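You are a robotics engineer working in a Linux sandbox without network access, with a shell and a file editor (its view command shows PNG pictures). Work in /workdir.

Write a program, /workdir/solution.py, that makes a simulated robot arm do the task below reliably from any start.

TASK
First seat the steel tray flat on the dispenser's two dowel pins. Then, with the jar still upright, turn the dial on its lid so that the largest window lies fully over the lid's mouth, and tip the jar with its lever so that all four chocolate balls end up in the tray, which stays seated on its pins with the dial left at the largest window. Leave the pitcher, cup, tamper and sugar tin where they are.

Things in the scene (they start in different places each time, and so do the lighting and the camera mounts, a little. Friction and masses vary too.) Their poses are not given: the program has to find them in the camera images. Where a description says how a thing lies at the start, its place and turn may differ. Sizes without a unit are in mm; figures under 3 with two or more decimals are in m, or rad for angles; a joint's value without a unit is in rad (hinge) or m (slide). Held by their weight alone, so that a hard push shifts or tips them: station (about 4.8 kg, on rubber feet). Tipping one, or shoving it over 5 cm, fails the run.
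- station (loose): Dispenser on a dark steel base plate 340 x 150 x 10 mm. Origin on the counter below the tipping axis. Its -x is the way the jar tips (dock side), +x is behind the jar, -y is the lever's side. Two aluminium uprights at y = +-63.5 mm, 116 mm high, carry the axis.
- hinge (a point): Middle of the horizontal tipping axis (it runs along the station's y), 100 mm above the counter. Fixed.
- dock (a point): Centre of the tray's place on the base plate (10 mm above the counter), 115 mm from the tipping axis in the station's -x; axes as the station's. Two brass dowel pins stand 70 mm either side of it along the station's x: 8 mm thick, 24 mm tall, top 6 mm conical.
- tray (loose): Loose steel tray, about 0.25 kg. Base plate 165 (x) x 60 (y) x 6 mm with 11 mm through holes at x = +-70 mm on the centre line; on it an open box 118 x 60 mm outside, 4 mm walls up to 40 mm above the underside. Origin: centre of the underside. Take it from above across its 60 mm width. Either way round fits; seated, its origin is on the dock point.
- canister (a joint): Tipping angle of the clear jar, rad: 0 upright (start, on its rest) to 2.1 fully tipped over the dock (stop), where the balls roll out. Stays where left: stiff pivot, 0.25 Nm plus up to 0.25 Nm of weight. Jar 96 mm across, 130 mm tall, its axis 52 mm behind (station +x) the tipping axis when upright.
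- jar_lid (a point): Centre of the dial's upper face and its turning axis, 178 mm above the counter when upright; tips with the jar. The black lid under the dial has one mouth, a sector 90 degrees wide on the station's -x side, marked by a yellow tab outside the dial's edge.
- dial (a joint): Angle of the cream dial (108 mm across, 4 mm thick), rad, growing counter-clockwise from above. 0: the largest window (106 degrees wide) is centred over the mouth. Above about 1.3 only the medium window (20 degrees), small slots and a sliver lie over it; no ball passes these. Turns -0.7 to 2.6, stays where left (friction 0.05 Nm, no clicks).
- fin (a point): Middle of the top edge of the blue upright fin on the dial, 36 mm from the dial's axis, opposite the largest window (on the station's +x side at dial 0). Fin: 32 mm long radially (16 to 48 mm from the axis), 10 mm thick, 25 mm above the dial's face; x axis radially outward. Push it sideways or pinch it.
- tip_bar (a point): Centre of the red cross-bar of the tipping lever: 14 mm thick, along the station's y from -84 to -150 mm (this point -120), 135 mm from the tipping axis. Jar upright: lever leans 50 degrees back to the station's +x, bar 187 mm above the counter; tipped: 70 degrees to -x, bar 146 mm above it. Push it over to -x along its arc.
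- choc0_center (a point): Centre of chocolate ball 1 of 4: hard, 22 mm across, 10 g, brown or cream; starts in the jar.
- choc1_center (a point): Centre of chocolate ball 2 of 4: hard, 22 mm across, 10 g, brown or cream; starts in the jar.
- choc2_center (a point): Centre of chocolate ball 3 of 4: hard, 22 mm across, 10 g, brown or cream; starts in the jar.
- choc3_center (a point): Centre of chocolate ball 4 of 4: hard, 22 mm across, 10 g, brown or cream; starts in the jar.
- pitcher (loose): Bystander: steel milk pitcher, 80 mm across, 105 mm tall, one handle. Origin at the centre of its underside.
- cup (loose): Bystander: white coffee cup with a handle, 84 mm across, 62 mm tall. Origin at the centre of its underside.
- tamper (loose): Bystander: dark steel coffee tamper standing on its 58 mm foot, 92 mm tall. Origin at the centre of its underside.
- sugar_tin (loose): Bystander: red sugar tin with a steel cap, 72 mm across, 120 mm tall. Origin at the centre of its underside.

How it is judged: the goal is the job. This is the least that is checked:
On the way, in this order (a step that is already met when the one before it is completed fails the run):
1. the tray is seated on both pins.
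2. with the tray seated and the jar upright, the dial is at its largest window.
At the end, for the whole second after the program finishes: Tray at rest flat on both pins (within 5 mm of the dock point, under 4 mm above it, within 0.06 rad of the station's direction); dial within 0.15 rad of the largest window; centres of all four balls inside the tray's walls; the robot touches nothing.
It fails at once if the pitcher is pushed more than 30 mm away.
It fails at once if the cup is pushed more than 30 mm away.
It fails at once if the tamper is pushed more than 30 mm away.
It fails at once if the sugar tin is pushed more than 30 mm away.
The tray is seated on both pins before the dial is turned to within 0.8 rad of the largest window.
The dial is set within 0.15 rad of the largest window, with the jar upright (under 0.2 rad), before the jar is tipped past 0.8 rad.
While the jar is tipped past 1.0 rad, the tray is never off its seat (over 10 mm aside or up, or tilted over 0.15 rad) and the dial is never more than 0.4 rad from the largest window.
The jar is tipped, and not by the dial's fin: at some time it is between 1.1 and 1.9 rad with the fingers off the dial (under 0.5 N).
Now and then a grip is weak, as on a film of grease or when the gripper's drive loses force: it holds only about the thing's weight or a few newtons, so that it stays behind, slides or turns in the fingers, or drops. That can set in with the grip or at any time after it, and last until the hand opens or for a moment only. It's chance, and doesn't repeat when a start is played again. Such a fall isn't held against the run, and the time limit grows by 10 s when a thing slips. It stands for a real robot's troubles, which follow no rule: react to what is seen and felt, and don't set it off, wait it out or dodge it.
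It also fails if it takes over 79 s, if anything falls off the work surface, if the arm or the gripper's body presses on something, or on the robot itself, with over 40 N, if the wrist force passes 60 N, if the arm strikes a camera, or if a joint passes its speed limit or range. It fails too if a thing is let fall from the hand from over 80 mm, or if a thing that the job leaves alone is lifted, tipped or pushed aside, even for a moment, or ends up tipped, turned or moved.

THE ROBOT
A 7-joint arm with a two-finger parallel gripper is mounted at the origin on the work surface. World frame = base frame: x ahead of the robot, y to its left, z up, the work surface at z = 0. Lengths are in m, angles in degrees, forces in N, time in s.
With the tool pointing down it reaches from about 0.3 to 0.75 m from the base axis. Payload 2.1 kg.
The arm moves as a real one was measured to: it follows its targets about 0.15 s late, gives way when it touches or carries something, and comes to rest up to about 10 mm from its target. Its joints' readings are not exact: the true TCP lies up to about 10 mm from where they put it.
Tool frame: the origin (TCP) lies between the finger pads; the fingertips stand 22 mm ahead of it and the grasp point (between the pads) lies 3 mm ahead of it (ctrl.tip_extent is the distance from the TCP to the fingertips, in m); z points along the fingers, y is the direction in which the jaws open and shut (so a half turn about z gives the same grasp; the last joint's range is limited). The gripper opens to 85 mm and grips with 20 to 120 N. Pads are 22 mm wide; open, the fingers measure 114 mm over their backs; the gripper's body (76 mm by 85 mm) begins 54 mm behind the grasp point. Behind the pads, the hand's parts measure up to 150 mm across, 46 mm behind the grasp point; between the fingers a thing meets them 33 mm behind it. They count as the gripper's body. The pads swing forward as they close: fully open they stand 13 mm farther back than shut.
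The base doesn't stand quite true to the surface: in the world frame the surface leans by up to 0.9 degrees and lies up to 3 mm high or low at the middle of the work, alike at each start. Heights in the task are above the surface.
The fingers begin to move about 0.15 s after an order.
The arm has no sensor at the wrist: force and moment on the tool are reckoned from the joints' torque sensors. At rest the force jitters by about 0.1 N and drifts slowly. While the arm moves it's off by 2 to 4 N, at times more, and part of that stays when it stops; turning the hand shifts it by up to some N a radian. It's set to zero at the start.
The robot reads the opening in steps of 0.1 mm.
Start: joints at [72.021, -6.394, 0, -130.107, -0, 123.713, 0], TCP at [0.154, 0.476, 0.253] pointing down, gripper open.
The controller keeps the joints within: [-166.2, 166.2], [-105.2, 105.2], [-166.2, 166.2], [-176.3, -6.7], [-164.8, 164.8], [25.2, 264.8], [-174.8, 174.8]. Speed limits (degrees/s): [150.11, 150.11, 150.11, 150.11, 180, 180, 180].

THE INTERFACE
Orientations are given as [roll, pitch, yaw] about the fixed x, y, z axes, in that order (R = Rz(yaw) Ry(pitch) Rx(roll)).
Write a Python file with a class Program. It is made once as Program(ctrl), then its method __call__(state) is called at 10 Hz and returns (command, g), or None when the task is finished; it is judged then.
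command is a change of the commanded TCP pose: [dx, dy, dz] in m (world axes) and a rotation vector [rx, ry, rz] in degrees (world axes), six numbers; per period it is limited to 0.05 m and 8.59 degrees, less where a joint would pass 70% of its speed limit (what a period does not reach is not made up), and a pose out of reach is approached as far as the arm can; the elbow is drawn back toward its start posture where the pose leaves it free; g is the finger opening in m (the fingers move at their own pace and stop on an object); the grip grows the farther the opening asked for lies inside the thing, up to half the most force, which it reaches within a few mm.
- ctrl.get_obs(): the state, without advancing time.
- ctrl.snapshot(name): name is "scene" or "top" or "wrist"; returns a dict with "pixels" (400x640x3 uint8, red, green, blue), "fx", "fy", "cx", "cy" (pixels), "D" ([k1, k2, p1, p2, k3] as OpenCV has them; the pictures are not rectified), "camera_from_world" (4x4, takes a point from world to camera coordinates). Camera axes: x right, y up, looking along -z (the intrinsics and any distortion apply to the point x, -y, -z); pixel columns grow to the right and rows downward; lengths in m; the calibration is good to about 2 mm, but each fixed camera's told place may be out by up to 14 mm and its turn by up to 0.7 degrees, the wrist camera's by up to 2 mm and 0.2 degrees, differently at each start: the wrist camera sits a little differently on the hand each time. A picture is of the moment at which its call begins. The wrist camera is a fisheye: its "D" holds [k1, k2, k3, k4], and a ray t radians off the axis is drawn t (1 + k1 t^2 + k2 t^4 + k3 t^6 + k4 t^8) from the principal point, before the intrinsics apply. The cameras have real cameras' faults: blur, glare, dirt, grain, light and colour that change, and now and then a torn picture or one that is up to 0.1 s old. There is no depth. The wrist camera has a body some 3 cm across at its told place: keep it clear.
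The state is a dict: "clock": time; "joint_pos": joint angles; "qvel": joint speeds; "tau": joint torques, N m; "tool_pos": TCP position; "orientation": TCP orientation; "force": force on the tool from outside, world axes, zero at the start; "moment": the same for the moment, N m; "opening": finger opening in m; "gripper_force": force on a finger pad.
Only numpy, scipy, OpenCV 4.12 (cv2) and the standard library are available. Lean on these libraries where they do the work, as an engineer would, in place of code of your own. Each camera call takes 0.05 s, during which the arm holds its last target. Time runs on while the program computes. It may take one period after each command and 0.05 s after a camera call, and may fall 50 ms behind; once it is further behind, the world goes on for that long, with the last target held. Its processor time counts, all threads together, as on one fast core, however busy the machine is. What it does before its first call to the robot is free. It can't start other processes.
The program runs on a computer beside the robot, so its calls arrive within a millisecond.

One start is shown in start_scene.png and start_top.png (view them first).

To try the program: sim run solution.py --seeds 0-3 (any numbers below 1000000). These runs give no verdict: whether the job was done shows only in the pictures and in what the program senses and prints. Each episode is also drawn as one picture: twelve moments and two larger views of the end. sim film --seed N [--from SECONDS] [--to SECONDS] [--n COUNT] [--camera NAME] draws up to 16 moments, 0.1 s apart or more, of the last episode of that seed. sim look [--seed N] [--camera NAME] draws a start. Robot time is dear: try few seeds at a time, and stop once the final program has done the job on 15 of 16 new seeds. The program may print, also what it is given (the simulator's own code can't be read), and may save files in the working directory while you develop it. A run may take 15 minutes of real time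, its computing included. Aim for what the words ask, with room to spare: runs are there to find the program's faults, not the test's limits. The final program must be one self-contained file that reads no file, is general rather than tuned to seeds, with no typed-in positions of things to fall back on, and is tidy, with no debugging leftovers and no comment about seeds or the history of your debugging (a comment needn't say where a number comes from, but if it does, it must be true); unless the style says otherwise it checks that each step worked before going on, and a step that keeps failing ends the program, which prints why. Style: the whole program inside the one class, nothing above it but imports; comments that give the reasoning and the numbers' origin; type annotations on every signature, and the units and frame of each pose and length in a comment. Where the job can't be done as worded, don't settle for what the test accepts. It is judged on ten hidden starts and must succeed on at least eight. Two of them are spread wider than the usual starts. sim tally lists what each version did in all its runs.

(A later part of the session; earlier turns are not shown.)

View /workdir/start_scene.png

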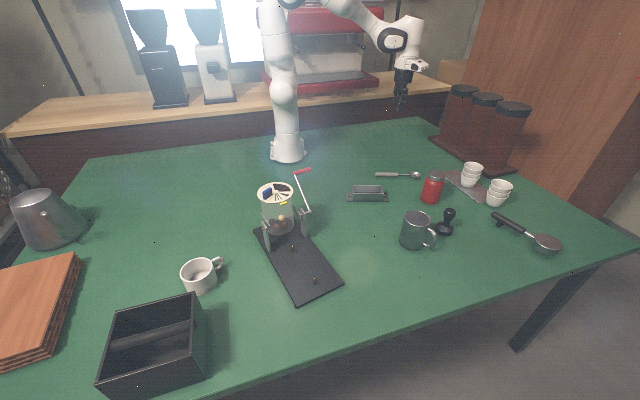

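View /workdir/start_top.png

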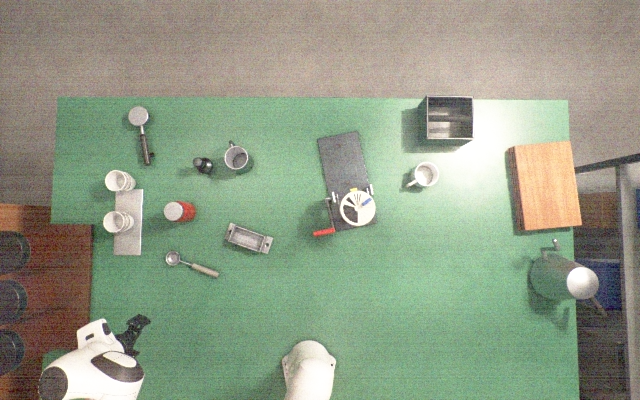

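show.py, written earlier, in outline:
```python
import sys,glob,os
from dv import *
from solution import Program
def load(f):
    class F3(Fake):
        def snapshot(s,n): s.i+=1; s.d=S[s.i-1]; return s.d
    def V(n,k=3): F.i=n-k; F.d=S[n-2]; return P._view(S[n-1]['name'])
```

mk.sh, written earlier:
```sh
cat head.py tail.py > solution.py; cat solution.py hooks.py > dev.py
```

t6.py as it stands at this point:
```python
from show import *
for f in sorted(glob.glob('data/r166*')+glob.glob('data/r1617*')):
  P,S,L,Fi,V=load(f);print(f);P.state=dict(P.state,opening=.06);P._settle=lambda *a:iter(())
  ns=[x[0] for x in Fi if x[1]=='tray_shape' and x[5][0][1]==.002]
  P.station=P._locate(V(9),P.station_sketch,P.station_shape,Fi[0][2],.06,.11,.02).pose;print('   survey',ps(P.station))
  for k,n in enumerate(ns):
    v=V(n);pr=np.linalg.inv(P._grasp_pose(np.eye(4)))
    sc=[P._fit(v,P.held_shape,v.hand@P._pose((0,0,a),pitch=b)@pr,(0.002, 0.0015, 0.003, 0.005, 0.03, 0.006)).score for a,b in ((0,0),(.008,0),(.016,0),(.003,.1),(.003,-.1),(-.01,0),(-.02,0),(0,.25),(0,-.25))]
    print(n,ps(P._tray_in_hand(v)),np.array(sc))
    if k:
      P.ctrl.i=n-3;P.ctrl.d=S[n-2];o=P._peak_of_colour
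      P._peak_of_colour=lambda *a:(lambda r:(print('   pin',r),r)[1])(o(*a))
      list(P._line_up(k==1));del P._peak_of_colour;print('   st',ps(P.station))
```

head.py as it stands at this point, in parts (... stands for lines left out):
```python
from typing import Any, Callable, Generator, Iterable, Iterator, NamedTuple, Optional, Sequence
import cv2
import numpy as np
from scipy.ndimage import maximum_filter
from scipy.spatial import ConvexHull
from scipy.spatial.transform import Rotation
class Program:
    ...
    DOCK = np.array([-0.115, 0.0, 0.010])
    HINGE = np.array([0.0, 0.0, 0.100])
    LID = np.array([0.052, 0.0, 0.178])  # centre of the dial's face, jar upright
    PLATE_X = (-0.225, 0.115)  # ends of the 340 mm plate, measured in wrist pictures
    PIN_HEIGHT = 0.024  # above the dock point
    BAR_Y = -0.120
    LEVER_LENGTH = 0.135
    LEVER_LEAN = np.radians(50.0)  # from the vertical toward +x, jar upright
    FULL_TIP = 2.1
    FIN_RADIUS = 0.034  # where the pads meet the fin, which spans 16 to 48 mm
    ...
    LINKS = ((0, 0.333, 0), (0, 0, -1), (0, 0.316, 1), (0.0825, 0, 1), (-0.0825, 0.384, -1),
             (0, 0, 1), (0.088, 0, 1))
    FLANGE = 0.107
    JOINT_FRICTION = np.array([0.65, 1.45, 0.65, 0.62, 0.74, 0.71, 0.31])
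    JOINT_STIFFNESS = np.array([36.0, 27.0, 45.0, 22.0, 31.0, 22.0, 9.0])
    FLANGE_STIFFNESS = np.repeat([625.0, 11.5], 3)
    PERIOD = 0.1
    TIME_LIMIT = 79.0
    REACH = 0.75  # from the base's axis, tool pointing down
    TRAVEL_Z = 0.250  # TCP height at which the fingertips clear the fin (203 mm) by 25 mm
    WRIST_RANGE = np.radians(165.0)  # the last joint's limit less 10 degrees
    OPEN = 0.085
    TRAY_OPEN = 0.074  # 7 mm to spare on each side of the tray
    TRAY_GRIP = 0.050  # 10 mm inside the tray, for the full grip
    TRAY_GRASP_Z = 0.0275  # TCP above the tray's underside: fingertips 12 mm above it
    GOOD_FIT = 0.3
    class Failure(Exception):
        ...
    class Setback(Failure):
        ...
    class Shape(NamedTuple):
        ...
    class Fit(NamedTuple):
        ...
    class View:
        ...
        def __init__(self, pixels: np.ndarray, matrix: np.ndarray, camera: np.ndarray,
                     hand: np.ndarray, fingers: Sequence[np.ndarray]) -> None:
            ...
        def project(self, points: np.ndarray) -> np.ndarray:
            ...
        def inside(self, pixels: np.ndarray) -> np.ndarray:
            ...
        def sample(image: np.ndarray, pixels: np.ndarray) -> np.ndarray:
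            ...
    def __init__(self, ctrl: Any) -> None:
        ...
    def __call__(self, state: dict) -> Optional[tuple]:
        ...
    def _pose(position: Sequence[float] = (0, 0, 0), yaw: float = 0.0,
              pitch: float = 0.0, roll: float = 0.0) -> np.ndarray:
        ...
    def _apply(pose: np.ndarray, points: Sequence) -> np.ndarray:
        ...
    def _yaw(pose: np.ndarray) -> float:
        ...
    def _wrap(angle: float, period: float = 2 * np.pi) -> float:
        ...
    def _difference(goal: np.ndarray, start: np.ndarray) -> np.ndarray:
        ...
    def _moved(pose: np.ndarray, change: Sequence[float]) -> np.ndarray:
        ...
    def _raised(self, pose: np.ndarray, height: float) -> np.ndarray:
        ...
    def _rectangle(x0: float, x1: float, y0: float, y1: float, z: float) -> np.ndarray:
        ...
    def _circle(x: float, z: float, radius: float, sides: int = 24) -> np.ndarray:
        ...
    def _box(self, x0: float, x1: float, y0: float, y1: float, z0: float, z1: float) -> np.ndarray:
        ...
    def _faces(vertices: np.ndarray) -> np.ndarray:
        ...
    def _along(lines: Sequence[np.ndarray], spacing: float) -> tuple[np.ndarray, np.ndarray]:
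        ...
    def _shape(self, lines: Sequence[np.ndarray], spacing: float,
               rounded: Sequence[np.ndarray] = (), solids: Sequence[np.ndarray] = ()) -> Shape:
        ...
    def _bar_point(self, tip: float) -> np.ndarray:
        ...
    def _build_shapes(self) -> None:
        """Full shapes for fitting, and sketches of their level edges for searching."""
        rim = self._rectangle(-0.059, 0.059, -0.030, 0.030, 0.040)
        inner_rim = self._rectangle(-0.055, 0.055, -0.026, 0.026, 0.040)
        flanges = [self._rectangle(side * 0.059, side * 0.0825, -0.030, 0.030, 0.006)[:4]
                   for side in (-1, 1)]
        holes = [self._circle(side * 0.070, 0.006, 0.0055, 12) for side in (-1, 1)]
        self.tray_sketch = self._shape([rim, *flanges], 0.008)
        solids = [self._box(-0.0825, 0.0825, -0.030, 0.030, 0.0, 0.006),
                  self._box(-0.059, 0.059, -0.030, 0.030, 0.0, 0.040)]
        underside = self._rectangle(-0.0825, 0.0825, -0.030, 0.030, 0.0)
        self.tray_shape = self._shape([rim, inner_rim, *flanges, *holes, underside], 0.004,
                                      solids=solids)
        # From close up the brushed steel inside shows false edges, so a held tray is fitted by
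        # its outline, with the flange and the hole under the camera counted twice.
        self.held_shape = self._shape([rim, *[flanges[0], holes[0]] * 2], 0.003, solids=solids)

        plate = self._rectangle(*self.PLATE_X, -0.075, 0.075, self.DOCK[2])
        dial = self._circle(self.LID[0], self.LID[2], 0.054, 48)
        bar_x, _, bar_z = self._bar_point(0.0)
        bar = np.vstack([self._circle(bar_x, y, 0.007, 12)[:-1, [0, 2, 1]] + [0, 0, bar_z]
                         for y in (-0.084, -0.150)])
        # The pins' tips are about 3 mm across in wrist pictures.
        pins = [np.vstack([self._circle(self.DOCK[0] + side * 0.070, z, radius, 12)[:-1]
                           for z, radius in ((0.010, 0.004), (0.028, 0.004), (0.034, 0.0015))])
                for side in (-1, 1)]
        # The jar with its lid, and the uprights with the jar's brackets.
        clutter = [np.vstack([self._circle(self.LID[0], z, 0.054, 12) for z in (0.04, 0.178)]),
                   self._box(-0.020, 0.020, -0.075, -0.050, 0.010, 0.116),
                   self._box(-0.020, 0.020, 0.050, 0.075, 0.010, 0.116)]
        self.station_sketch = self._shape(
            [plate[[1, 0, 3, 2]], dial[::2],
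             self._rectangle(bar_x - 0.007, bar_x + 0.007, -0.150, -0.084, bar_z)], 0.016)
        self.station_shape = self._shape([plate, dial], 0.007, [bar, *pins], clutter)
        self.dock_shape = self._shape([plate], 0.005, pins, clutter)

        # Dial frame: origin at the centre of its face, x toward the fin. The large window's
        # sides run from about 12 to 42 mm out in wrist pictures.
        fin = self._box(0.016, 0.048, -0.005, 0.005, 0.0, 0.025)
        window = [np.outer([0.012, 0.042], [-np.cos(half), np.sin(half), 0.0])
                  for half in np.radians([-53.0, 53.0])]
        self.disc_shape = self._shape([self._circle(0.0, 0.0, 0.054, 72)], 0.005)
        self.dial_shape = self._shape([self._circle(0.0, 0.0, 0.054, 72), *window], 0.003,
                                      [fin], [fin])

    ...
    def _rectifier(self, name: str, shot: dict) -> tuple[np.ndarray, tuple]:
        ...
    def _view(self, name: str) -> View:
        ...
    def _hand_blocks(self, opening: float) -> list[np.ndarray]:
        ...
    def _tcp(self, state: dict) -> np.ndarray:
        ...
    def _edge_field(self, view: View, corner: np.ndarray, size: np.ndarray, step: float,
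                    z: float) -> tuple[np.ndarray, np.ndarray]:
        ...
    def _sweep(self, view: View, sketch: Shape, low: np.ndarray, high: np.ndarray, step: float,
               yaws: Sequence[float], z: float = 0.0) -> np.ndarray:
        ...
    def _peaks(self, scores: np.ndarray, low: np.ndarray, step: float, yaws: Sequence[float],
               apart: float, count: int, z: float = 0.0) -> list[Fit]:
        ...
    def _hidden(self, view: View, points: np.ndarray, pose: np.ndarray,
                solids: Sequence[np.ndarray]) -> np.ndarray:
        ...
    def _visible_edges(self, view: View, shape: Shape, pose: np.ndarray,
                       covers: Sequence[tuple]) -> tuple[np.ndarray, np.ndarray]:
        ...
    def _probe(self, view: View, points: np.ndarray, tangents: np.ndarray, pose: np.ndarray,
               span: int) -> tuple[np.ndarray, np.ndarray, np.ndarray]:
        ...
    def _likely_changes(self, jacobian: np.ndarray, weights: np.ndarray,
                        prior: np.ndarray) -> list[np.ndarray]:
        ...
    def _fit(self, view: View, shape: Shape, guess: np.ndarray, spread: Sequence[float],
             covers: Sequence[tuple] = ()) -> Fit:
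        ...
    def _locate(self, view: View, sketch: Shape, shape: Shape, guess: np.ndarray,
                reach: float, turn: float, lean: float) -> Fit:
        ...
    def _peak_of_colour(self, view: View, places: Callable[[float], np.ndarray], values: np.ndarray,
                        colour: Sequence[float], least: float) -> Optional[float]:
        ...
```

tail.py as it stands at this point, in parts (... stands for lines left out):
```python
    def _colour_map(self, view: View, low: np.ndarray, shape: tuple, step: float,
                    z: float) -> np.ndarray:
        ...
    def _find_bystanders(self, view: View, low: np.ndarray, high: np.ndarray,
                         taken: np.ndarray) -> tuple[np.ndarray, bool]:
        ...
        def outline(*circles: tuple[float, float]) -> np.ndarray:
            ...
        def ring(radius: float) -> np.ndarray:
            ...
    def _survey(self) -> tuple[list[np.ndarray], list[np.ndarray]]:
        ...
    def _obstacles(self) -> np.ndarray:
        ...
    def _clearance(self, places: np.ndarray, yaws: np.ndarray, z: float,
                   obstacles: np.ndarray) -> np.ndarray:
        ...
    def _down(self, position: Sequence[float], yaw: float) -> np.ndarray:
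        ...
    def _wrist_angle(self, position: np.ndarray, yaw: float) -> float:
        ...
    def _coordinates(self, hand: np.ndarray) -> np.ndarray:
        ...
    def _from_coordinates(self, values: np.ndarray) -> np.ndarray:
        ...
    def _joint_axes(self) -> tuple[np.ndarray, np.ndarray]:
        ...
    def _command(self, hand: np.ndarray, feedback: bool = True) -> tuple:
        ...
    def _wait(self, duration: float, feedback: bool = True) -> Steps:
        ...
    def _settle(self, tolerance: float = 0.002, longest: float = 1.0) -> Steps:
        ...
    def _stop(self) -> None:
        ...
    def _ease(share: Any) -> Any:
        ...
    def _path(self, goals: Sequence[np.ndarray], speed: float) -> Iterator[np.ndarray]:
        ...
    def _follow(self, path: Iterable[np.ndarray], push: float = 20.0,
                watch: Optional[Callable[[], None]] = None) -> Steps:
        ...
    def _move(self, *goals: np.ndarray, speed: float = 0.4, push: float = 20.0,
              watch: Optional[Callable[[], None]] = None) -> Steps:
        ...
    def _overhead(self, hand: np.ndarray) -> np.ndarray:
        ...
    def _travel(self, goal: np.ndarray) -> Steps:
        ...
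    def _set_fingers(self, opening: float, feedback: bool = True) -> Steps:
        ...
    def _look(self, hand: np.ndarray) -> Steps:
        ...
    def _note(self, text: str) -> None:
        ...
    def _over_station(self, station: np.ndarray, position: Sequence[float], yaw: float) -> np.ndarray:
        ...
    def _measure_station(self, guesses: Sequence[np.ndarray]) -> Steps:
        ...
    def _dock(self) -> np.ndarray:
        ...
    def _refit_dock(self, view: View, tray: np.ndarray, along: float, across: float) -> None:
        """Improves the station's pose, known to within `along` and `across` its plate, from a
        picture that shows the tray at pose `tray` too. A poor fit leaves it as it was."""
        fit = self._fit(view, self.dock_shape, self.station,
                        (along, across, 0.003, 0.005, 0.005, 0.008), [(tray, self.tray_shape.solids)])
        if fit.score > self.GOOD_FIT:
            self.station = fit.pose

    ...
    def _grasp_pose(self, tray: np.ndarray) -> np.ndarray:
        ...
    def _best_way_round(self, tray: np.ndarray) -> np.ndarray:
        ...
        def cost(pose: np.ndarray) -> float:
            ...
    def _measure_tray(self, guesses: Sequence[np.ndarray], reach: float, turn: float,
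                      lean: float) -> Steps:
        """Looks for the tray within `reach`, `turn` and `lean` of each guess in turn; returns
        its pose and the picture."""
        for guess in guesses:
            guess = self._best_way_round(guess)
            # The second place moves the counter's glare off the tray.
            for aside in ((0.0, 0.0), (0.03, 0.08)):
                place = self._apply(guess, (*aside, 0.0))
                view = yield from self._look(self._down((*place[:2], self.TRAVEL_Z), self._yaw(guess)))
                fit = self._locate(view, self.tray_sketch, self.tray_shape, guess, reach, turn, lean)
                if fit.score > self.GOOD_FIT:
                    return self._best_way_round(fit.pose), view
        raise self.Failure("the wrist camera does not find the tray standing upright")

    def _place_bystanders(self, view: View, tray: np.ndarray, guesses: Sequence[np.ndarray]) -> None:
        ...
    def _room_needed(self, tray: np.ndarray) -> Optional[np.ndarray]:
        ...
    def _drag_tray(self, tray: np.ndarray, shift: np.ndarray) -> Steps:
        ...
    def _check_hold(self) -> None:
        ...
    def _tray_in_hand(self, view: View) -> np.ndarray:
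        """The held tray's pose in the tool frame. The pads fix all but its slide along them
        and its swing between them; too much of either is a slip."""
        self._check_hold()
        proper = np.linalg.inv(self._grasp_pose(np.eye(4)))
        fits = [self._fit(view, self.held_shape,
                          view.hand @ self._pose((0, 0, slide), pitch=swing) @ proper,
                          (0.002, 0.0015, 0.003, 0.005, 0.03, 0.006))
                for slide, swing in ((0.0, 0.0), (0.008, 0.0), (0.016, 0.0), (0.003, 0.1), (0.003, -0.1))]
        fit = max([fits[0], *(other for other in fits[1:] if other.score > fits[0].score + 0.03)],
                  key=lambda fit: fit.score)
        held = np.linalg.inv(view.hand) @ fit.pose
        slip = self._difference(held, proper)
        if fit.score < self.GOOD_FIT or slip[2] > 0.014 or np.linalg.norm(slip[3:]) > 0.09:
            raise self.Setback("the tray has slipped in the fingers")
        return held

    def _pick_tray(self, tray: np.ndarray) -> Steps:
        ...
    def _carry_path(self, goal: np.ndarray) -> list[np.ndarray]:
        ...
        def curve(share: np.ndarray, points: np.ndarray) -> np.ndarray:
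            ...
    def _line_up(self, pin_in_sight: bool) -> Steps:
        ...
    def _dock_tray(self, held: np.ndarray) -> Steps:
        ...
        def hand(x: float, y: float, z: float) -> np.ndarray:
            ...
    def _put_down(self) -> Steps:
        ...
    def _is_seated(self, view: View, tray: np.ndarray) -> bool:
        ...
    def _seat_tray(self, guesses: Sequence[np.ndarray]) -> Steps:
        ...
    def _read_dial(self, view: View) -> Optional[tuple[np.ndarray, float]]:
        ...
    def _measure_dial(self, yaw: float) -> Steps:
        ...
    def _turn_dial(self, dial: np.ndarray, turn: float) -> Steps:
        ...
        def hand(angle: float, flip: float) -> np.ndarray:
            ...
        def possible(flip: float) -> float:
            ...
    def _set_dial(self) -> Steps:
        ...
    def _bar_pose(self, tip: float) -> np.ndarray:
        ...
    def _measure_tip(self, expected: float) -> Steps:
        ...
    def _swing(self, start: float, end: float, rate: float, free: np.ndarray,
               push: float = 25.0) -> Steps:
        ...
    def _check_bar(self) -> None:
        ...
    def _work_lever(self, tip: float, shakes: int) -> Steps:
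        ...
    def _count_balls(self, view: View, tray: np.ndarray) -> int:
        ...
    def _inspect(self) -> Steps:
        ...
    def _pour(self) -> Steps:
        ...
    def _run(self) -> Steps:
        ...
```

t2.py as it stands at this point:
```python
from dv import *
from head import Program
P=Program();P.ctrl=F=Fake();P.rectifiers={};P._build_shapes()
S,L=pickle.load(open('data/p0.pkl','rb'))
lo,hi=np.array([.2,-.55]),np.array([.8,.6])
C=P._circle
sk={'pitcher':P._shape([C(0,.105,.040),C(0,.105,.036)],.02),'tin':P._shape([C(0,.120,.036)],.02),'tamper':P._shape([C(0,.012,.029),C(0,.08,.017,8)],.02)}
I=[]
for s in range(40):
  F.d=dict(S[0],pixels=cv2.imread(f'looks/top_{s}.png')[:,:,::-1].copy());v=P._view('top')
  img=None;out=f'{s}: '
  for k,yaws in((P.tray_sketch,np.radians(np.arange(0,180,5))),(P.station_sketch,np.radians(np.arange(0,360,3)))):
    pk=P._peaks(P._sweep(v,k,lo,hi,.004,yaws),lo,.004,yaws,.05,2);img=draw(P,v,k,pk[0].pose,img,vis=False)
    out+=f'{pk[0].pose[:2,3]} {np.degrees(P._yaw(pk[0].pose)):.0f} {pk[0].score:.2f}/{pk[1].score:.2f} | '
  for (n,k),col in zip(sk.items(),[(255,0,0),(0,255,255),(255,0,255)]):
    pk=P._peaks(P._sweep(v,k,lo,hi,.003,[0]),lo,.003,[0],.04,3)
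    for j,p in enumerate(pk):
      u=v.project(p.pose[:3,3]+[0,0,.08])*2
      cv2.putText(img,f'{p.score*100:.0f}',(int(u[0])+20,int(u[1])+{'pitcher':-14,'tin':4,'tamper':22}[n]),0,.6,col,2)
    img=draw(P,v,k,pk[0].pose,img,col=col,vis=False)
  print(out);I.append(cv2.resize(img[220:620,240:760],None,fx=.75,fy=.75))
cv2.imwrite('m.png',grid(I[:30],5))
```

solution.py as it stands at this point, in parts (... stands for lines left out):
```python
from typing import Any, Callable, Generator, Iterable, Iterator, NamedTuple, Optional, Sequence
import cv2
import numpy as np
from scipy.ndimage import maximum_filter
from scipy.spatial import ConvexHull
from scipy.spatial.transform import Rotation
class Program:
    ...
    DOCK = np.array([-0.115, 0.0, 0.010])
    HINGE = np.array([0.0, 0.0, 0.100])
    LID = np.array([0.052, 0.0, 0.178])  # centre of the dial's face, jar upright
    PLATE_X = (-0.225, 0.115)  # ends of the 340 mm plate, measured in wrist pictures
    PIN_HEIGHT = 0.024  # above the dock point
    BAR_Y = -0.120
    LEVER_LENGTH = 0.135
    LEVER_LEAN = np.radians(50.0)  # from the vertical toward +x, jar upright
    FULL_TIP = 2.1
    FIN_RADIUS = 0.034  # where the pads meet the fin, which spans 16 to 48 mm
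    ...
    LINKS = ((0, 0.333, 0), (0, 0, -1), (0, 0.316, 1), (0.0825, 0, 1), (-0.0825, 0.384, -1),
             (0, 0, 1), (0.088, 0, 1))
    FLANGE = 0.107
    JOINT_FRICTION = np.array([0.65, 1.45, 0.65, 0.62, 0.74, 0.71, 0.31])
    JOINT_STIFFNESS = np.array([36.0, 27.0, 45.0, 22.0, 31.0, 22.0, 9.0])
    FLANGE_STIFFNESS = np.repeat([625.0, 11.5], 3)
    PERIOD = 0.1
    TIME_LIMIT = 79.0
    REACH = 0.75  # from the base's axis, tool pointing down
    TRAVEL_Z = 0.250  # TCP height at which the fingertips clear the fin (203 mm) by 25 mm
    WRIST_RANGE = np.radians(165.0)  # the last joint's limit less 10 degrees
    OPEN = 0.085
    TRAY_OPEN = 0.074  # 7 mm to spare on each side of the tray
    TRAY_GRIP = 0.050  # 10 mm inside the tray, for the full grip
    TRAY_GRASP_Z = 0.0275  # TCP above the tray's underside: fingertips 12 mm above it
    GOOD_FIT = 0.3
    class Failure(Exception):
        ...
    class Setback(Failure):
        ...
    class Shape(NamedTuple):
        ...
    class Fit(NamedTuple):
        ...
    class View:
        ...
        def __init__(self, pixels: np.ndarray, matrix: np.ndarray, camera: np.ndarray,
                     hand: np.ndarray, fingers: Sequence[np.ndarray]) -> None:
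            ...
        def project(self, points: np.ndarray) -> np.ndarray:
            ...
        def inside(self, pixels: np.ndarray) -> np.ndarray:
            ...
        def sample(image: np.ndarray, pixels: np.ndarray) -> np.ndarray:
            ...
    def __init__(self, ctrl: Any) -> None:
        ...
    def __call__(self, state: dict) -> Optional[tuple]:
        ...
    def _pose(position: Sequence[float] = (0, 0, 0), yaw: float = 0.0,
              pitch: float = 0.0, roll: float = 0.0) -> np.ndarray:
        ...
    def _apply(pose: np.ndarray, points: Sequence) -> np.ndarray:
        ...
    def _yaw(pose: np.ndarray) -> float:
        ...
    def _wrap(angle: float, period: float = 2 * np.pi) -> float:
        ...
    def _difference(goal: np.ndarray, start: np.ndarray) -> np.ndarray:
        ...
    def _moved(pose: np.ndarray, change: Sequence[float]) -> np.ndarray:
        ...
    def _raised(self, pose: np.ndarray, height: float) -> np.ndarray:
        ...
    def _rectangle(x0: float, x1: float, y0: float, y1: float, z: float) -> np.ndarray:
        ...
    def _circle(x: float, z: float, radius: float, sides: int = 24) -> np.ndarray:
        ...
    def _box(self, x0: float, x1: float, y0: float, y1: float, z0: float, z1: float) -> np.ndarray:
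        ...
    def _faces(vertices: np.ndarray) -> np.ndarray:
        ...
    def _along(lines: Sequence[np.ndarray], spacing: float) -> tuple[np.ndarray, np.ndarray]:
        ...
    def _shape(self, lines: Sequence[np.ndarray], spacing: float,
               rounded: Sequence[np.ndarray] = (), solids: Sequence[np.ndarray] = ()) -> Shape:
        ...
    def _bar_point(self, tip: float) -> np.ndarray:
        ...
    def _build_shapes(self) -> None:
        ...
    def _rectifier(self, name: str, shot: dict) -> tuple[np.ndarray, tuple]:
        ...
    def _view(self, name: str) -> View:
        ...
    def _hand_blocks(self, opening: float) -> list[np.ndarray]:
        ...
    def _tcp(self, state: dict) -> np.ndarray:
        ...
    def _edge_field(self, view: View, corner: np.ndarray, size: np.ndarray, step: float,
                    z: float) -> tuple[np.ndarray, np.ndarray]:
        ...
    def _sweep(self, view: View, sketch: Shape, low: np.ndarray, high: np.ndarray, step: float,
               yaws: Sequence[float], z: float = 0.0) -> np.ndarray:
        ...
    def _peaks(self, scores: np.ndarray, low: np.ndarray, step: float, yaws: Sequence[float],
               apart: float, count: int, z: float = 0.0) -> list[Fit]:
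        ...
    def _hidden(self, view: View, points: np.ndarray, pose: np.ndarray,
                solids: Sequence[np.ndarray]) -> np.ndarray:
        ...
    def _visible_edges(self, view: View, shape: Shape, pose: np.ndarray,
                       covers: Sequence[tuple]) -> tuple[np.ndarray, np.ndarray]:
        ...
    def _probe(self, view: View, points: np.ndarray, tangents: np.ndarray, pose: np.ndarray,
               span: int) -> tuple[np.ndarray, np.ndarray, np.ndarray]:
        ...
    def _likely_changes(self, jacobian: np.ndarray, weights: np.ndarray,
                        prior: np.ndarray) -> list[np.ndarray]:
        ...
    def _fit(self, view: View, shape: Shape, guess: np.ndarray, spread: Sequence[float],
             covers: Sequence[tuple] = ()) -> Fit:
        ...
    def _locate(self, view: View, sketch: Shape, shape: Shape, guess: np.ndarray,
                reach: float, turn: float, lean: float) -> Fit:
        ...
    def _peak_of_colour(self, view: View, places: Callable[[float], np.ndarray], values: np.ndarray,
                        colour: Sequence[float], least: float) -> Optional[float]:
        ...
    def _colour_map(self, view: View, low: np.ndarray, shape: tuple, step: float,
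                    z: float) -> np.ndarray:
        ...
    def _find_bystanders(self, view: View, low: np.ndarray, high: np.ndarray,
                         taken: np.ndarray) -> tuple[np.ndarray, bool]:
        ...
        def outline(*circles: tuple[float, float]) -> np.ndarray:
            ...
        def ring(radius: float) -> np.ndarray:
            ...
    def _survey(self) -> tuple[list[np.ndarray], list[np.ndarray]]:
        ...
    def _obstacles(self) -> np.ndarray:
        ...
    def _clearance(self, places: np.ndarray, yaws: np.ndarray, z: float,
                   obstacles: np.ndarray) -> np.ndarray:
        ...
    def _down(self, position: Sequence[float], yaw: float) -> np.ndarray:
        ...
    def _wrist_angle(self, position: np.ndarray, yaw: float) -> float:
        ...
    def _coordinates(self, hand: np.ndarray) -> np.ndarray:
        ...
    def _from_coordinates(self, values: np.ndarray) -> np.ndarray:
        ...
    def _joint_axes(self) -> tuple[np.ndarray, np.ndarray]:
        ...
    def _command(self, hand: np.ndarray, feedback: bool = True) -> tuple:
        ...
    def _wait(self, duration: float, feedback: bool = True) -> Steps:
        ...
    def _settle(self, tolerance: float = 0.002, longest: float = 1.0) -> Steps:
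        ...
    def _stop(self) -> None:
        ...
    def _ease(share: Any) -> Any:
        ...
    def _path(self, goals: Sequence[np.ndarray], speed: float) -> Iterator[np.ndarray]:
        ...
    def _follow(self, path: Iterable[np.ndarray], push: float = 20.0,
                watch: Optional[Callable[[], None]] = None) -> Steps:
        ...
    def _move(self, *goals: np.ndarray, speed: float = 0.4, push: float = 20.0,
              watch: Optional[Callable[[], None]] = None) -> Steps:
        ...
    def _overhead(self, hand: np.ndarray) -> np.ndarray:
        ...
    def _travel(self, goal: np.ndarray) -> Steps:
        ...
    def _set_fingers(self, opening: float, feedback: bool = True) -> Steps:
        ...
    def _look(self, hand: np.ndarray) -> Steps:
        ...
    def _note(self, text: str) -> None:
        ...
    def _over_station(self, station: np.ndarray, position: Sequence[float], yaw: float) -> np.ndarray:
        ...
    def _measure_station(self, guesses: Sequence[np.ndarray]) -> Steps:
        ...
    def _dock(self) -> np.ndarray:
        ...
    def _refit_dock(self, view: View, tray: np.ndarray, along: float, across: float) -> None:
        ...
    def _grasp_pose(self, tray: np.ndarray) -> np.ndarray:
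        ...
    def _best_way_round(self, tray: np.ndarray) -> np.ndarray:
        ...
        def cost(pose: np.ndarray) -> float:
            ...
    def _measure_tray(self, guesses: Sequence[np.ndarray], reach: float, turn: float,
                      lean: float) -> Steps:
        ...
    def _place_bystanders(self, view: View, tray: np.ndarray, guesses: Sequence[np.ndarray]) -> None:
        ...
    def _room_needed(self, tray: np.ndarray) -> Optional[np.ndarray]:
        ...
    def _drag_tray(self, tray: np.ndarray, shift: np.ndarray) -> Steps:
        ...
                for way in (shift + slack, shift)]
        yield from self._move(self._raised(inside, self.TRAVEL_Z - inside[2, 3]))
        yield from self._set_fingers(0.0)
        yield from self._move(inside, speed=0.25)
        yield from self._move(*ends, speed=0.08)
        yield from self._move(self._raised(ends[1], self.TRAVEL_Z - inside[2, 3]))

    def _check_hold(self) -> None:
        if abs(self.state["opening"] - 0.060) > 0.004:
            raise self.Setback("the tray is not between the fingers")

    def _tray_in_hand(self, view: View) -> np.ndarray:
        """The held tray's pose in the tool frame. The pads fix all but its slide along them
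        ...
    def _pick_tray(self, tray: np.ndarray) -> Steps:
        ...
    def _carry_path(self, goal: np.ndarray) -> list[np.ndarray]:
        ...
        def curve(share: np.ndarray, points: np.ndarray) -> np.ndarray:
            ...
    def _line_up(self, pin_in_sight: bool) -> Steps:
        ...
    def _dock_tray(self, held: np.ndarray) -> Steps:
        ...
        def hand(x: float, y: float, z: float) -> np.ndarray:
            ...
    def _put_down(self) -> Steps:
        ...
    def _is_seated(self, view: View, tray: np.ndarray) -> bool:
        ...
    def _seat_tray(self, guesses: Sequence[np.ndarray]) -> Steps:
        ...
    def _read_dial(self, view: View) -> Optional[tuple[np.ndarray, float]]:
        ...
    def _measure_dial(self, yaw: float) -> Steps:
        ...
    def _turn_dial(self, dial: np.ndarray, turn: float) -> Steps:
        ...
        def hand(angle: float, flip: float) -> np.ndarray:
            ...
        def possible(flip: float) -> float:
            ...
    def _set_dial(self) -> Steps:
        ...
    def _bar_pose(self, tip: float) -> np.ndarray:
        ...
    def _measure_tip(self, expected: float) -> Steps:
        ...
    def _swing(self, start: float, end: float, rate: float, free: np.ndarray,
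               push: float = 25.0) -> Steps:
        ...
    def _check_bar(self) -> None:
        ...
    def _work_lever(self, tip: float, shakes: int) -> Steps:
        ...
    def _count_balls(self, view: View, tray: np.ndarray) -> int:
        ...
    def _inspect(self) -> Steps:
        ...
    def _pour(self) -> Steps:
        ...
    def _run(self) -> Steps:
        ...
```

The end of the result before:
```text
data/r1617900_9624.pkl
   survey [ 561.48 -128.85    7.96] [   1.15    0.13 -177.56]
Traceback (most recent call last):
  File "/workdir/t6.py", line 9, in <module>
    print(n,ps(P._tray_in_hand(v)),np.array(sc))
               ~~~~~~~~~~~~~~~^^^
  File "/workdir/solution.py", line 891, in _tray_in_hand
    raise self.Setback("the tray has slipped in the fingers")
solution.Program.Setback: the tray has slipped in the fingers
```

```bash
cd /workdir; wc -l head.py tail.py; grep -n "    def " solution.py | awk '{print $3}' | sort | uniq -d; sed -i 's/print(n,ps(P._tray_in_hand(v)),np.array(sc))/print(n,np.array(sc),end=" ");print(ps(P._tray_in_hand(v)))/' t6.py; OMP_NUM_THREADS=1 python3 t6.py; grep -n "_check_hold(self" -A4 solution.py
```

```text
  509 head.py
  749 tail.py
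 1258 total
__init__(self,
data/r1617900_9624.pkl
   survey [ 561.48 -128.85    7.96] [   1.15    0.13 -177.56]
18 [0.69 0.68 0.61 0.62 0.73 0.67 0.45 0.35 0.58] 873:    def _check_hold(self) -> None:
874-        if abs(self.state["opening"] - 0.060) > 0.004:
875-            raise self.Setback("the tray is not between the fingers")
876-
877-    def _tray_in_hand(self, view: View) -> np.ndarray:
Traceback (most recent call last):
  File "/workdir/t6.py", line 9, in <module>
    print(n,np.array(sc),end=" ");print(ps(P._tray_in_hand(v)))
                                           ~~~~~~~~~~~~~~~^^^
  File "/workdir/solution.py", line 891, in _tray_in_hand
    raise self.Setback("the tray has slipped in the fingers")
solution.Program.Setback: the tray has slipped in the fingers
```

```bash
cd /workdir; cat > t7.py <<'E'
from show import *
P,S,L,Fi,V=load(glob.glob('data/r1617*')[0]);v=V(18);pr=np.linalg.inv(P._grasp_pose(np.eye(4)));I=[]
for a,b in ((0,0),(.003,-.1)):
  f=P._fit(v,P.held_shape,v.hand@P._pose((0,0,a),pitch=b)@pr,(0.002, 0.0015, 0.003, 0.005, 0.03, 0.006));print(ps(np.linalg.inv(v.hand)@f.pose),f.score)
  I.append(draw(P,v,P.held_shape,f.pose,sc=3)[150:1100,720:1550])
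cv2.imwrite('m.png',grid(I,2))
E
python3 t7.py; sed -n 1,60p solution.py | cat -A | head -30
```

View /workdir/m.png

```text
[-1.67 -1.48 28.79] [-179.93   -1.8     0.1 ] 0.6875723043812967
[-2.16 -1.41 31.93] [-179.95   -5.79    0.1 ] 0.7290002505290677
from typing import Any, Callable, Generator, Iterable, Iterator, NamedTuple, Optional, Sequence$
$
import cv2$
import numpy as np$
from scipy.ndimage import maximum_filter$
from scipy.spatial import ConvexHull$
from scipy.spatial.transform import Rotation$
$
$
class Program:$
    """Seats the tray, sets the dial, tips the jar and counts the balls in the tray.$
$
    Lengths are in m, angles in rad, forces in N and times in s unless a comment says$
    otherwise. A pose is a 4x4 matrix that takes a point from a thing's own frame to the$
    world (robot base) frame, unless a comment names another frame. The things' frames and$
    sizes are those of the task sheet.$
$
    The fixed cameras are out by centimetres, so they only say where to look. Each thing is$
    then measured by fitting its edges to a wrist picture taken from close to where the hand$
    will work, which cancels most of the error in the joint readings. The job is written as$
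    generators that yield one command per control period.$
    """$
$
    Steps = Generator[tuple, None, Any]$
$
    # Station frame.$
    DOCK = np.array([-0.115, 0.0, 0.010])$
    HINGE = np.array([0.0, 0.0, 0.100])$
    LID = np.array([0.052, 0.0, 0.178])  # centre of the dial's face, jar upright$
    PLATE_X = (-0.225, 0.115)  # ends of the 340 mm plate, measured in wrist pictures$
```

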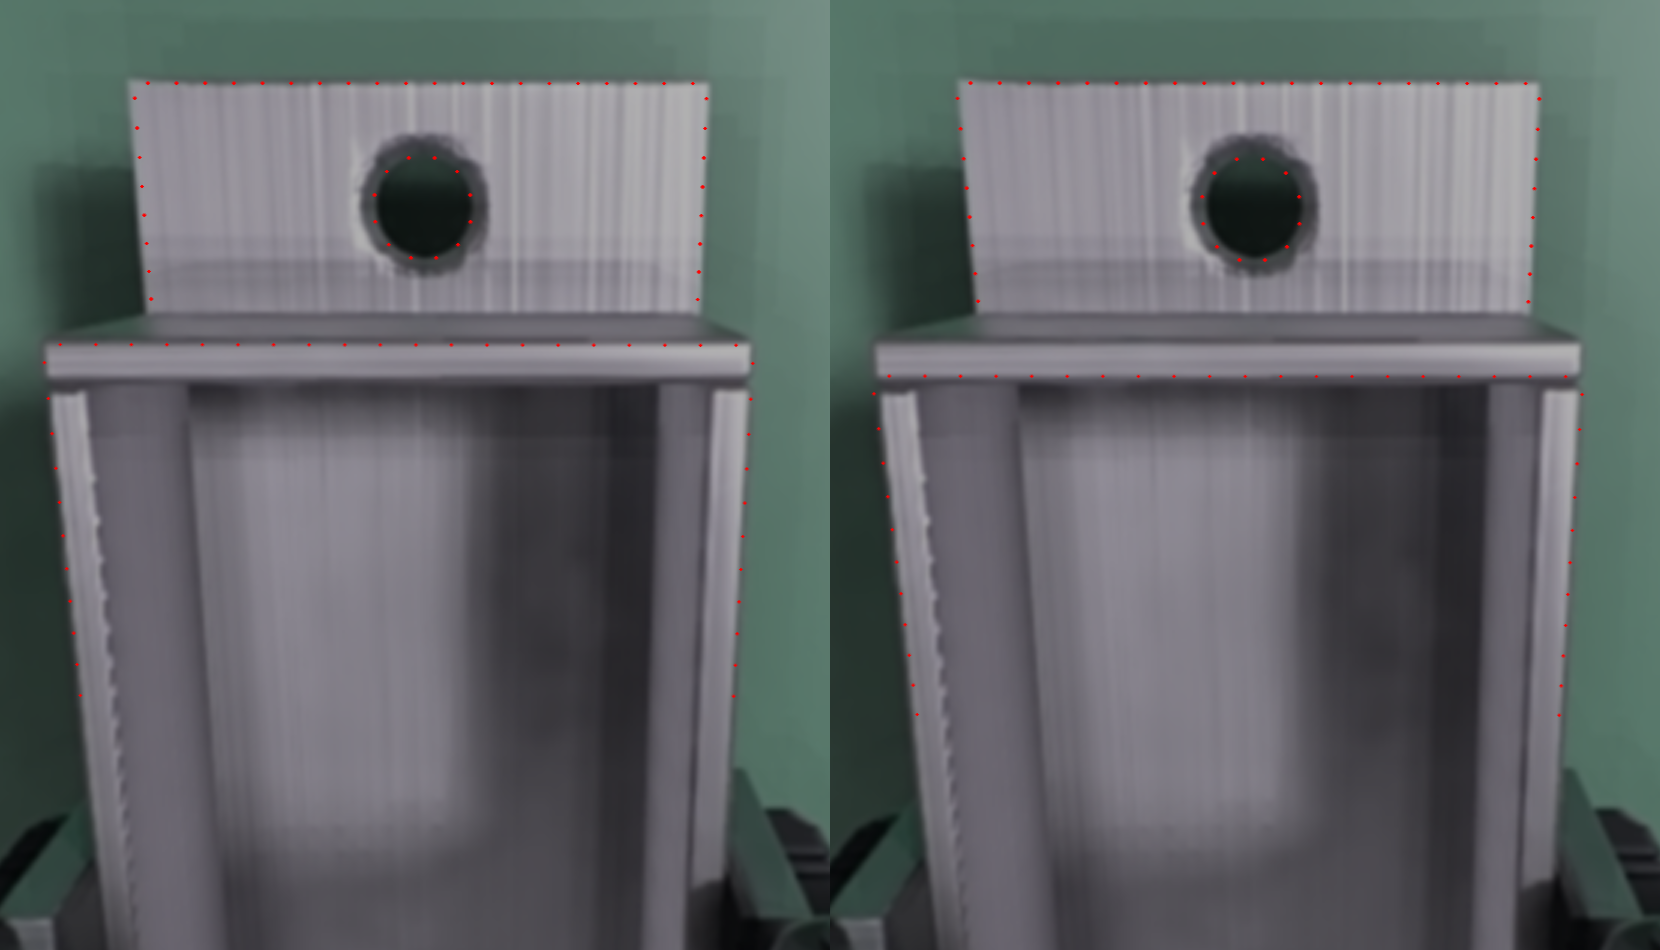

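```bash
cd /workdir; python3 - <<'E'
s=open('head.py').read()
s=s.replace('''        rim = self._rectangle(-0.059, 0.059, -0.030, 0.030, 0.040)
        inner_rim = self._rectangle(-0.055, 0.055, -0.026, 0.026, 0.040)
''','''        # In wrist pictures the walls' tops are bevelled by about 0.6 mm.
        rim = self._rectangle(-0.0584, 0.0584, -0.0294, 0.0294, 0.040)
        inner_rim = self._rectangle(-0.0556, 0.0556, -0.0266, 0.0266, 0.040)
''')
s=s.replace("self._box(-0.059, 0.059, -0.030, 0.030, 0.0, 0.040)]","self._box(-0.0584, 0.0584, -0.0294, 0.0294, 0.0, 0.040)]")
s=s.replace('''its outline, with the flange and the hole under the camera counted twice.
        self.held_shape = self._shape([rim, *[flanges[0], holes[0]] * 2], 0.003, solids=solids)''','''its outline and the end under the camera, whose flange counts twice.
        self.held_shape = self._shape(
            [rim, inner_rim[3:], flanges[0], flanges[0], flanges[0][[0, 3]], holes[0]], 0.003,
            solids=solids)''')
open('head.py','w').write(s)
E
sed -i 's/fits\[0\].score + 0.03/fits[0].score + 0.05/' tail.py; sh mk.sh;  OMP_NUM_THREADS=1 python3 t6.py
```

```text
data/r1617900_9624.pkl
   survey [ 561.48 -128.85    7.96] [   1.15    0.13 -177.56]
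18 [0.77 0.76 0.67 0.67 0.77 0.76 0.47 0.37 0.41] [-1.46 -1.52 26.07] [179.9   -0.44   0.02]
21 [0.78 0.77 0.61 0.78 0.78 0.78 0.52 0.4  0.38] [-1.56 -1.54 25.4 ] [179.91  -0.33   0.11]
   pin 0.0002499999999999959
   st [ 562.32 -124.66    6.2 ] [   1.21   -0.07 -177.24]
24 [0.78 0.77 0.61 0.64 0.78 0.78 0.5  0.41 0.37] [-1.56 -1.53 25.41] [179.91  -0.33   0.11]
   st [ 562.3  -124.32    6.59] [   1.21   -0.01 -176.81]
data/r1663206_13453.pkl
   survey [580.91 -27.15   6.49] [   1.53   -0.1  -175.04]
18 [0.73 0.71 0.61 0.73 0.68 0.73 0.71 0.39 0.42] [ 1.02 -0.51 26.02] [179.83  -0.16   0.03]
21 [0.74 0.73 0.59 0.74 0.63 0.74 0.73 0.42 0.39] [ 1.22 -0.6  25.16] [179.92   0.12  -0.12]
   pin 0.0005499999999999958
   st [582.38 -24.58   2.62] [   1.59   -0.19 -174.65]
24 [0.76 0.75 0.59 0.77 0.76 0.77 0.76 0.44 0.39] [ 1.19 -0.64 25.31] [179.86   0.07  -0.14]
   st [582.29 -23.64   2.6 ] [   1.59   -0.17 -174.64]
data/r1663220_13455.pkl
   survey [ 567.53 -260.9    10.31] [   1.31   -0.5  -175.58]
18 [0.62 0.6  0.49 0.62 0.6  0.62 0.44 0.31 0.32] [-1.52 -1.94 25.71] [179.86   0.28   0.06]
21 [0.74 0.74 0.49 0.74 0.73 0.74 0.49 0.34 0.36] [-1.74 -2.11 25.42] [-179.96    0.23    0.01]
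   pin -0.004250000000000003
   st [ 571.73 -257.11    6.23] [   1.26   -0.38 -175.33]
24 [0.73 0.73 0.48 0.73 0.73 0.73 0.47 0.33 0.34] [-1.73 -2.1  25.37] [-179.95    0.23    0.03]
   st [ 571.73 -257.      7.64] [   1.26   -0.29 -175.36]
data/r1663243_13452.pkl
   survey [614.95 -41.51   6.96] [  0.96   0.43 171.4 ]
21 [0.73 0.7  0.68 0.64 0.73 0.73 0.72 0.39 0.41] [-0.8  -0.98 25.49] [179.88  -0.13  -0.04]
24 [0.67 0.66 0.5  0.6  0.67 0.68 0.66 0.29 0.42] [-1.1  -1.07 24.73] [179.94  -0.23   0.01]
   pin 0.0008499999999999957
   st [614.73 -39.45   4.56] [  1.06   0.62 171.8 ]
27 [0.68 0.67 0.47 0.68 0.67 0.67 0.67 0.3  0.37] [-1.19 -0.73 25.52] [-179.82   -0.35    0.16]
   st [614.86 -38.54   4.8 ] [  1.07   0.68 171.95]
data/r1663253_13451.pkl
   survey [501.16 -44.42   6.06] [  1.02   0.57 165.21]
18 [0.73 0.73 0.59 0.72 0.73 0.73 0.52 0.42 0.39] [-2.04 -1.92 24.73] [179.85   0.09   0.03]
21 [0.8  0.79 0.61 0.66 0.79 0.8  0.79 0.36 0.4 ] [-2.28 -1.9  25.17] [179.91  -0.15   0.09]
   pin 0.00039999999999999584
   st [502.96 -43.39   3.8 ] [  0.93   0.53 166.03]
24 [0.78 0.78 0.6  0.64 0.78 0.78 0.52 0.35 0.39] [-2.23 -1.9  25.06] [179.88  -0.07   0.09]
   st [503.22 -42.37   3.86] [  0.93   0.55 166.04]
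```

```bash
cd /workdir; python3 - <<'E'
s=open('tail.py').read()
def cut(a,b,new):
    global s
    i=s.index(a);j=s.index(b,i) if b else len(s);s=s[:i]+new+s[j:]
cut("        fits = [self._fit(view, self.held_shape","        held = np.linalg.inv(view.hand) @ fit.pose",'''        fit, margin = self.Fit(view.hand @ proper, 0.0), 0.0
        for slide, swing in ((0.0, 0.0), (0.009, 0.0), (0.018, 0.0), (0.003, 0.1), (0.003, -0.1),
                             (0.003, 0.2), (0.003, -0.2), (0.003, 0.3), (0.003, -0.3)):
            other = self._fit(view, self.held_shape,
                              view.hand @ self._pose((0, 0, slide), pitch=swing) @ proper,
                              (0.002, 0.0015, 0.003, 0.005, 0.03, 0.006))
            if other.score > fit.score + margin:
                fit = other
            if fit.score > 0.7:  # false fits reach about 0.6
                break
            margin = 0.05  # a slip has to explain the picture clearly better
''')
open('tail.py','w').write(s)
E
sed -i 's/false fits reach about 0.6/higher than false fits reach/' tail.py; sh mk.sh; cat > t8.py <<'E'
from show import *
I=[]
for f in sorted(sum([glob.glob(a) for a in sys.argv[1:]],[])):
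  P,S,L,Fi,V=load(f)
  seat=[x for x in Fi if x[1]=='tray_shape' and x[3][1,3]<.06 and x[3][2,3]<.025 and x[4]>.55]
  for n,T in list({x[0]:x[3] for x in sorted(seat[:1]+[x for x in Fi if x[1]=='balls'],key=lambda x:x[0])}.items()):
    v=V(n);c=P._count_balls(v,T);print(f,n,c,np.array([p.score for p in P.ball_scores]))
    img=np.clip(v.rgb[:,:,::-1]*1.2,0,255).astype(np.uint8);u=v.project(T[:3,3]+[0,0,.02]).astype(int)
    img=cv2.resize(cv2.getRectSubPix(img,(160,160),tuple(map(float,u))),None,fx=2,fy=2)
    for p in P.ball_scores:
      q=(v.project(p.pose[:3,3]+[0,0,T[2,3]+.017])-u+80)*2;cv2.putText(img,f'{p.score*100:.0f}',(int(q[0])-10,int(q[1])+5),0,.45,(0,255,0),1)
    I.append(img)
cv2.imwrite('m.png',grid(I,6))
E
python3 t8.py 'data/r166*' 'data/r1617*'
```

View /workdir/m.png

```bash
cd /workdir; sim run dev.py --seeds 0,1,2,5,9,13,32,38 > o1.txt; grep -v "shape" o1.txt
```

```text
data/r1617900_9624.pkl 27 0 [ 0.39  0.31  0.29  0.28  0.27 -1.  ]
data/r1663206_13453.pkl 27 0 [0.42 0.34 0.33 0.25 0.21 0.16]
data/r1663206_13453.pkl 39 4 [1.02 0.98 0.73 0.7  0.38 0.29]
data/r1663220_13455.pkl 27 0 [0.42 0.42 0.34 0.29 0.2  0.17]
data/r1663243_13452.pkl 30 1 [0.61 0.41 0.4  0.27 0.25 0.21]
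data/r1663243_13452.pkl 42 4 [0.93 0.92 0.81 0.73 0.29 0.27]
data/r1663253_13451.pkl 27 0 [0.4  0.4  0.39 0.38 0.34 0.24]
data/r1663253_13451.pkl 39 4 [1.13 1.   0.87 0.69 0.38 0.32]
```

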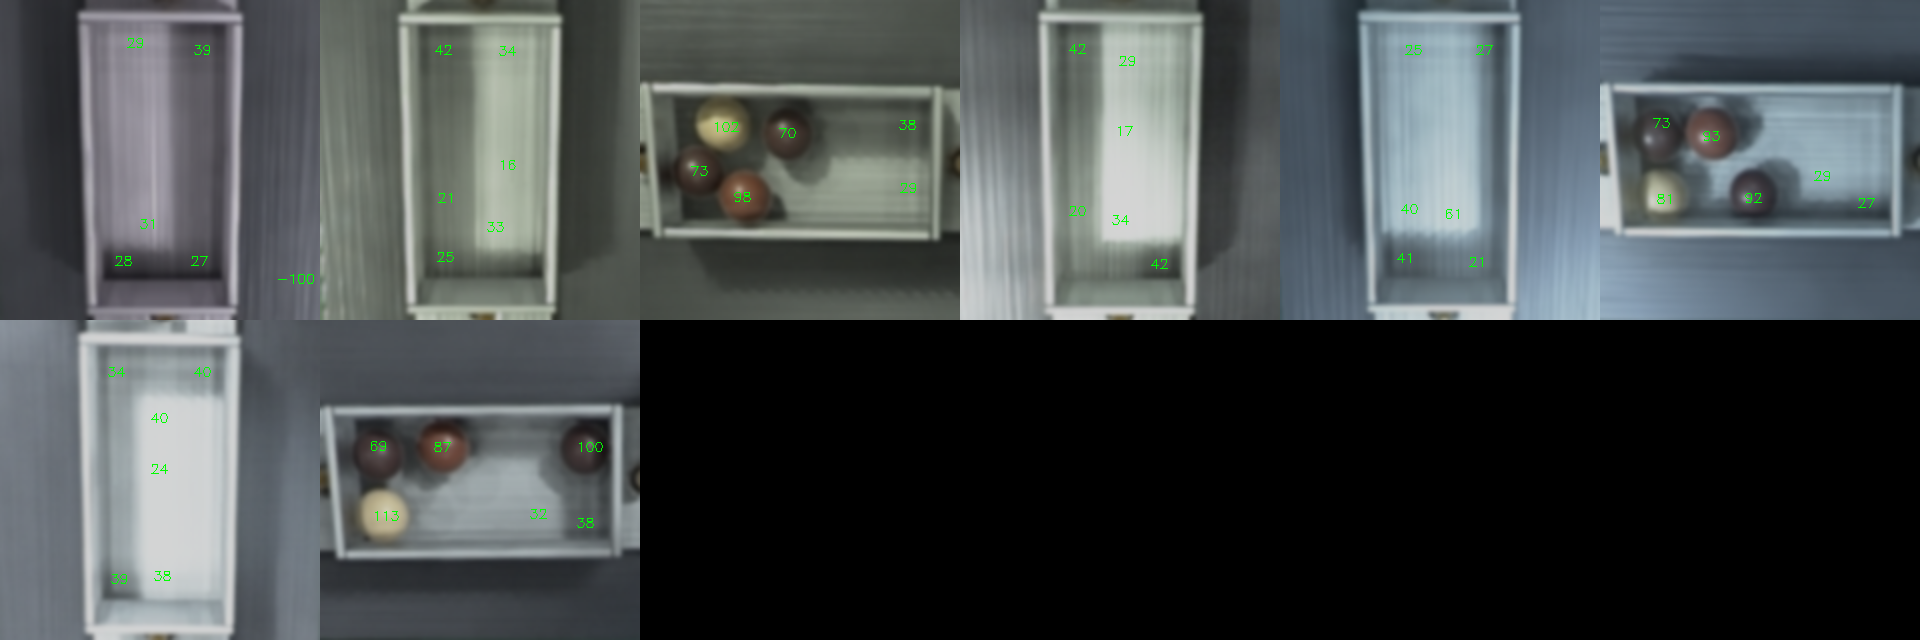

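```text
seed 0: ran (56.88 s, 1.28 s of it while the program computed)
  peaks (forces smoothed over 0.04 s; joint_speed as a share of its limit): {'wrist_N': 13.14, 'joint_speed': 0.56}
  printed:
    data/r1696968_25459.pkl
      by [[467, 495, 38], [854, 585, 75], [665, -426, 75], [761, 282, 75], [656, 378, 30], [317, 450, 30]] True
      by [[662, 373, 30]] False
     12.9 s: the tray is not between the fingers
      carry z 0.084 36 True
     27.0 s: the tray has slipped in the fingers
     30.9 s: the tray is seated
     40.6 s: the dial is at 0.015 rad
      tip 2.7755575615628914e-16
     55.3 s: 4 of 4 balls are in the tray
     55.3 s: done
seed 1: ran (54.68 s, 1.08 s of it while the program computed)
  peaks (forces smoothed over 0.04 s; joint_speed as a share of its limit): {'wrist_N': 15.01, 'joint_speed': 0.49}
  printed:
    data/r1696972_25460.pkl
      by [[488, 495, 38], [647, 384, 75], [830, 600, 75], [641, -375, 75], [770, 288, 30], [809, -534, 30]] True
      by [[508, 472, 38]] False
      6.4 s: sliding the tray clear of its neighbour
      carry z 0.086 35 True
     27.4 s: the tray is seated
     38.2 s: the dial is at 0.021 rad
      tip 0.005000000000000282
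     53.1 s: 4 of 4 balls are in the tray
     53.1 s: done
seed 2: ran (69.25 s, 1.4 s of it while the program computed)
  peaks (forces smoothed over 0.04 s; joint_speed as a share of its limit): {'wrist_N': 23.75, 'joint_speed': 0.58}
  printed:
    data/r1696966_25463.pkl
      by [[497, 549, 38], [635, -405, 75], [857, 594, 75], [761, 192, 75], [419, 600, 75], [656, 390, 30], [728, 594, 30]] True
      by [[649, 378, 30]] False
      carry z 0.084 34 True
     23.0 s: the tray is seated
     33.5 s: the dial is at -0.005 rad
      tip -0.01999999999999974
     49.6 s: 3 of 4 balls are in the tray
      tip 2.7755575615628914e-16
     67.6 s: 3 of 4 balls are in the tray
     67.6 s: stopping: not all of the balls are seen in the tray
seed 5: ran (51.15 s, 1.2 s of it while the program computed)
  peaks (forces smoothed over 0.04 s; joint_speed as a share of its limit): {'wrist_N': 15.6, 'joint_speed': 0.49}
  printed:
    data/r1696991_25462.pkl
      by [[701, 267, 75], [842, 582, 75], [617, -390, 75], [515, 465, 75], [680, 408, 30]] False
      by [] False
      carry z 0.175 38 False
     24.4 s: the tray is seated
     34.9 s: the dial is at 0.065 rad
      tip 0.005000000000000282
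     49.6 s: 4 of 4 balls are in the tray
     49.6 s: done
seed 9: ran (50.77 s, 1.17 s of it while the program computed)
  peaks (forces smoothed over 0.04 s; joint_speed as a share of its limit): {'wrist_N': 16.33, 'joint_speed': 0.53}
  printed:
    data/r1703121_1918.pkl
      by [[533, 516, 38], [857, 591, 75], [767, 249, 75], [686, -414, 75], [650, 390, 30]] True
      by [[646, 384, 30]] False
      carry z 0.085 25 True
     22.6 s: the tray is seated
     33.0 s: the dial is at 0.029 rad
      tip -0.004999999999999727
     49.2 s: 4 of 4 balls are in the tray
     49.2 s: done
seed 13: ran (50.4 s, 1.15 s of it while the program computed)
  peaks (forces smoothed over 0.04 s; joint_speed as a share of its limit): {'wrist_N': 16.1, 'joint_speed': 0.63}
  printed:
    data/r1703570_2504.pkl
      by [[857, 600, 75], [716, 246, 75], [638, -447, 75], [521, 510, 75], [716, 465, 30]] False
      by [[514, 488, 38]] False
      carry z 0.175 31 False
     24.1 s: the tray is seated
     34.6 s: the dial is at 0.025 rad
      tip -0.004999999999999727
     48.9 s: 4 of 4 balls are in the tray
     48.9 s: done
seed 32: ran (64.02 s, 0.92 s of it while the program computed)
  peaks (forces smoothed over 0.04 s; joint_speed as a share of its limit): {'wrist_N': 14.18, 'joint_speed': 0.45}
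  printed:
    data/r1705023_4778.pkl
      by [[653, -402, 75], [659, 441, 75], [770, 267, 30]] False
      by [[519, 457, 38]] False
      6.9 s: sliding the tray clear of its neighbour
     17.8 s: the tray is not between the fingers
      carry z 0.176 34 False
     37.5 s: the tray is seated
     48.1 s: the dial is at 0.021 rad
      tip 0.015000000000000291
     62.5 s: 4 of 4 balls are in the tray
     62.5 s: done
seed 38: ran (53.01 s, 0.96 s of it while the program computed)
  peaks (forces smoothed over 0.04 s; joint_speed as a share of its limit): {'wrist_N': 13.55, 'joint_speed': 0.59}
  printed:
    data/r1705287_5163.pkl
      by [[524, 522, 38], [611, -411, 75], [851, 597, 75], [674, 402, 75], [812, -435, 75], [740, 246, 30], [836, -552, 30]] True
      by [[523, 505, 38], [685, 394, 75]] False
      carry z 0.088 44 True
     26.0 s: the tray is seated
     36.4 s: the dial is at 0.031 rad
      tip -0.01999999999999974
     51.5 s: 4 of 4 balls are in the tray
     51.5 s: done
seed 0 drawn, picture: /workdir/pics/film_16_0.png
seed 1 drawn, picture: /workdir/pics/film_16_1.png
seed 2 drawn, picture: /workdir/pics/film_16_2.png
seed 5 drawn, picture: /workdir/pics/film_16_5.png
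seed 9 drawn, picture: /workdir/pics/film_16_9.png
seed 13 drawn, picture: /workdir/pics/film_16_13.png
seed 32 drawn, picture: /workdir/pics/film_16_32.png
seed 38 drawn, picture: /workdir/pics/film_16_38.png
8 run
```

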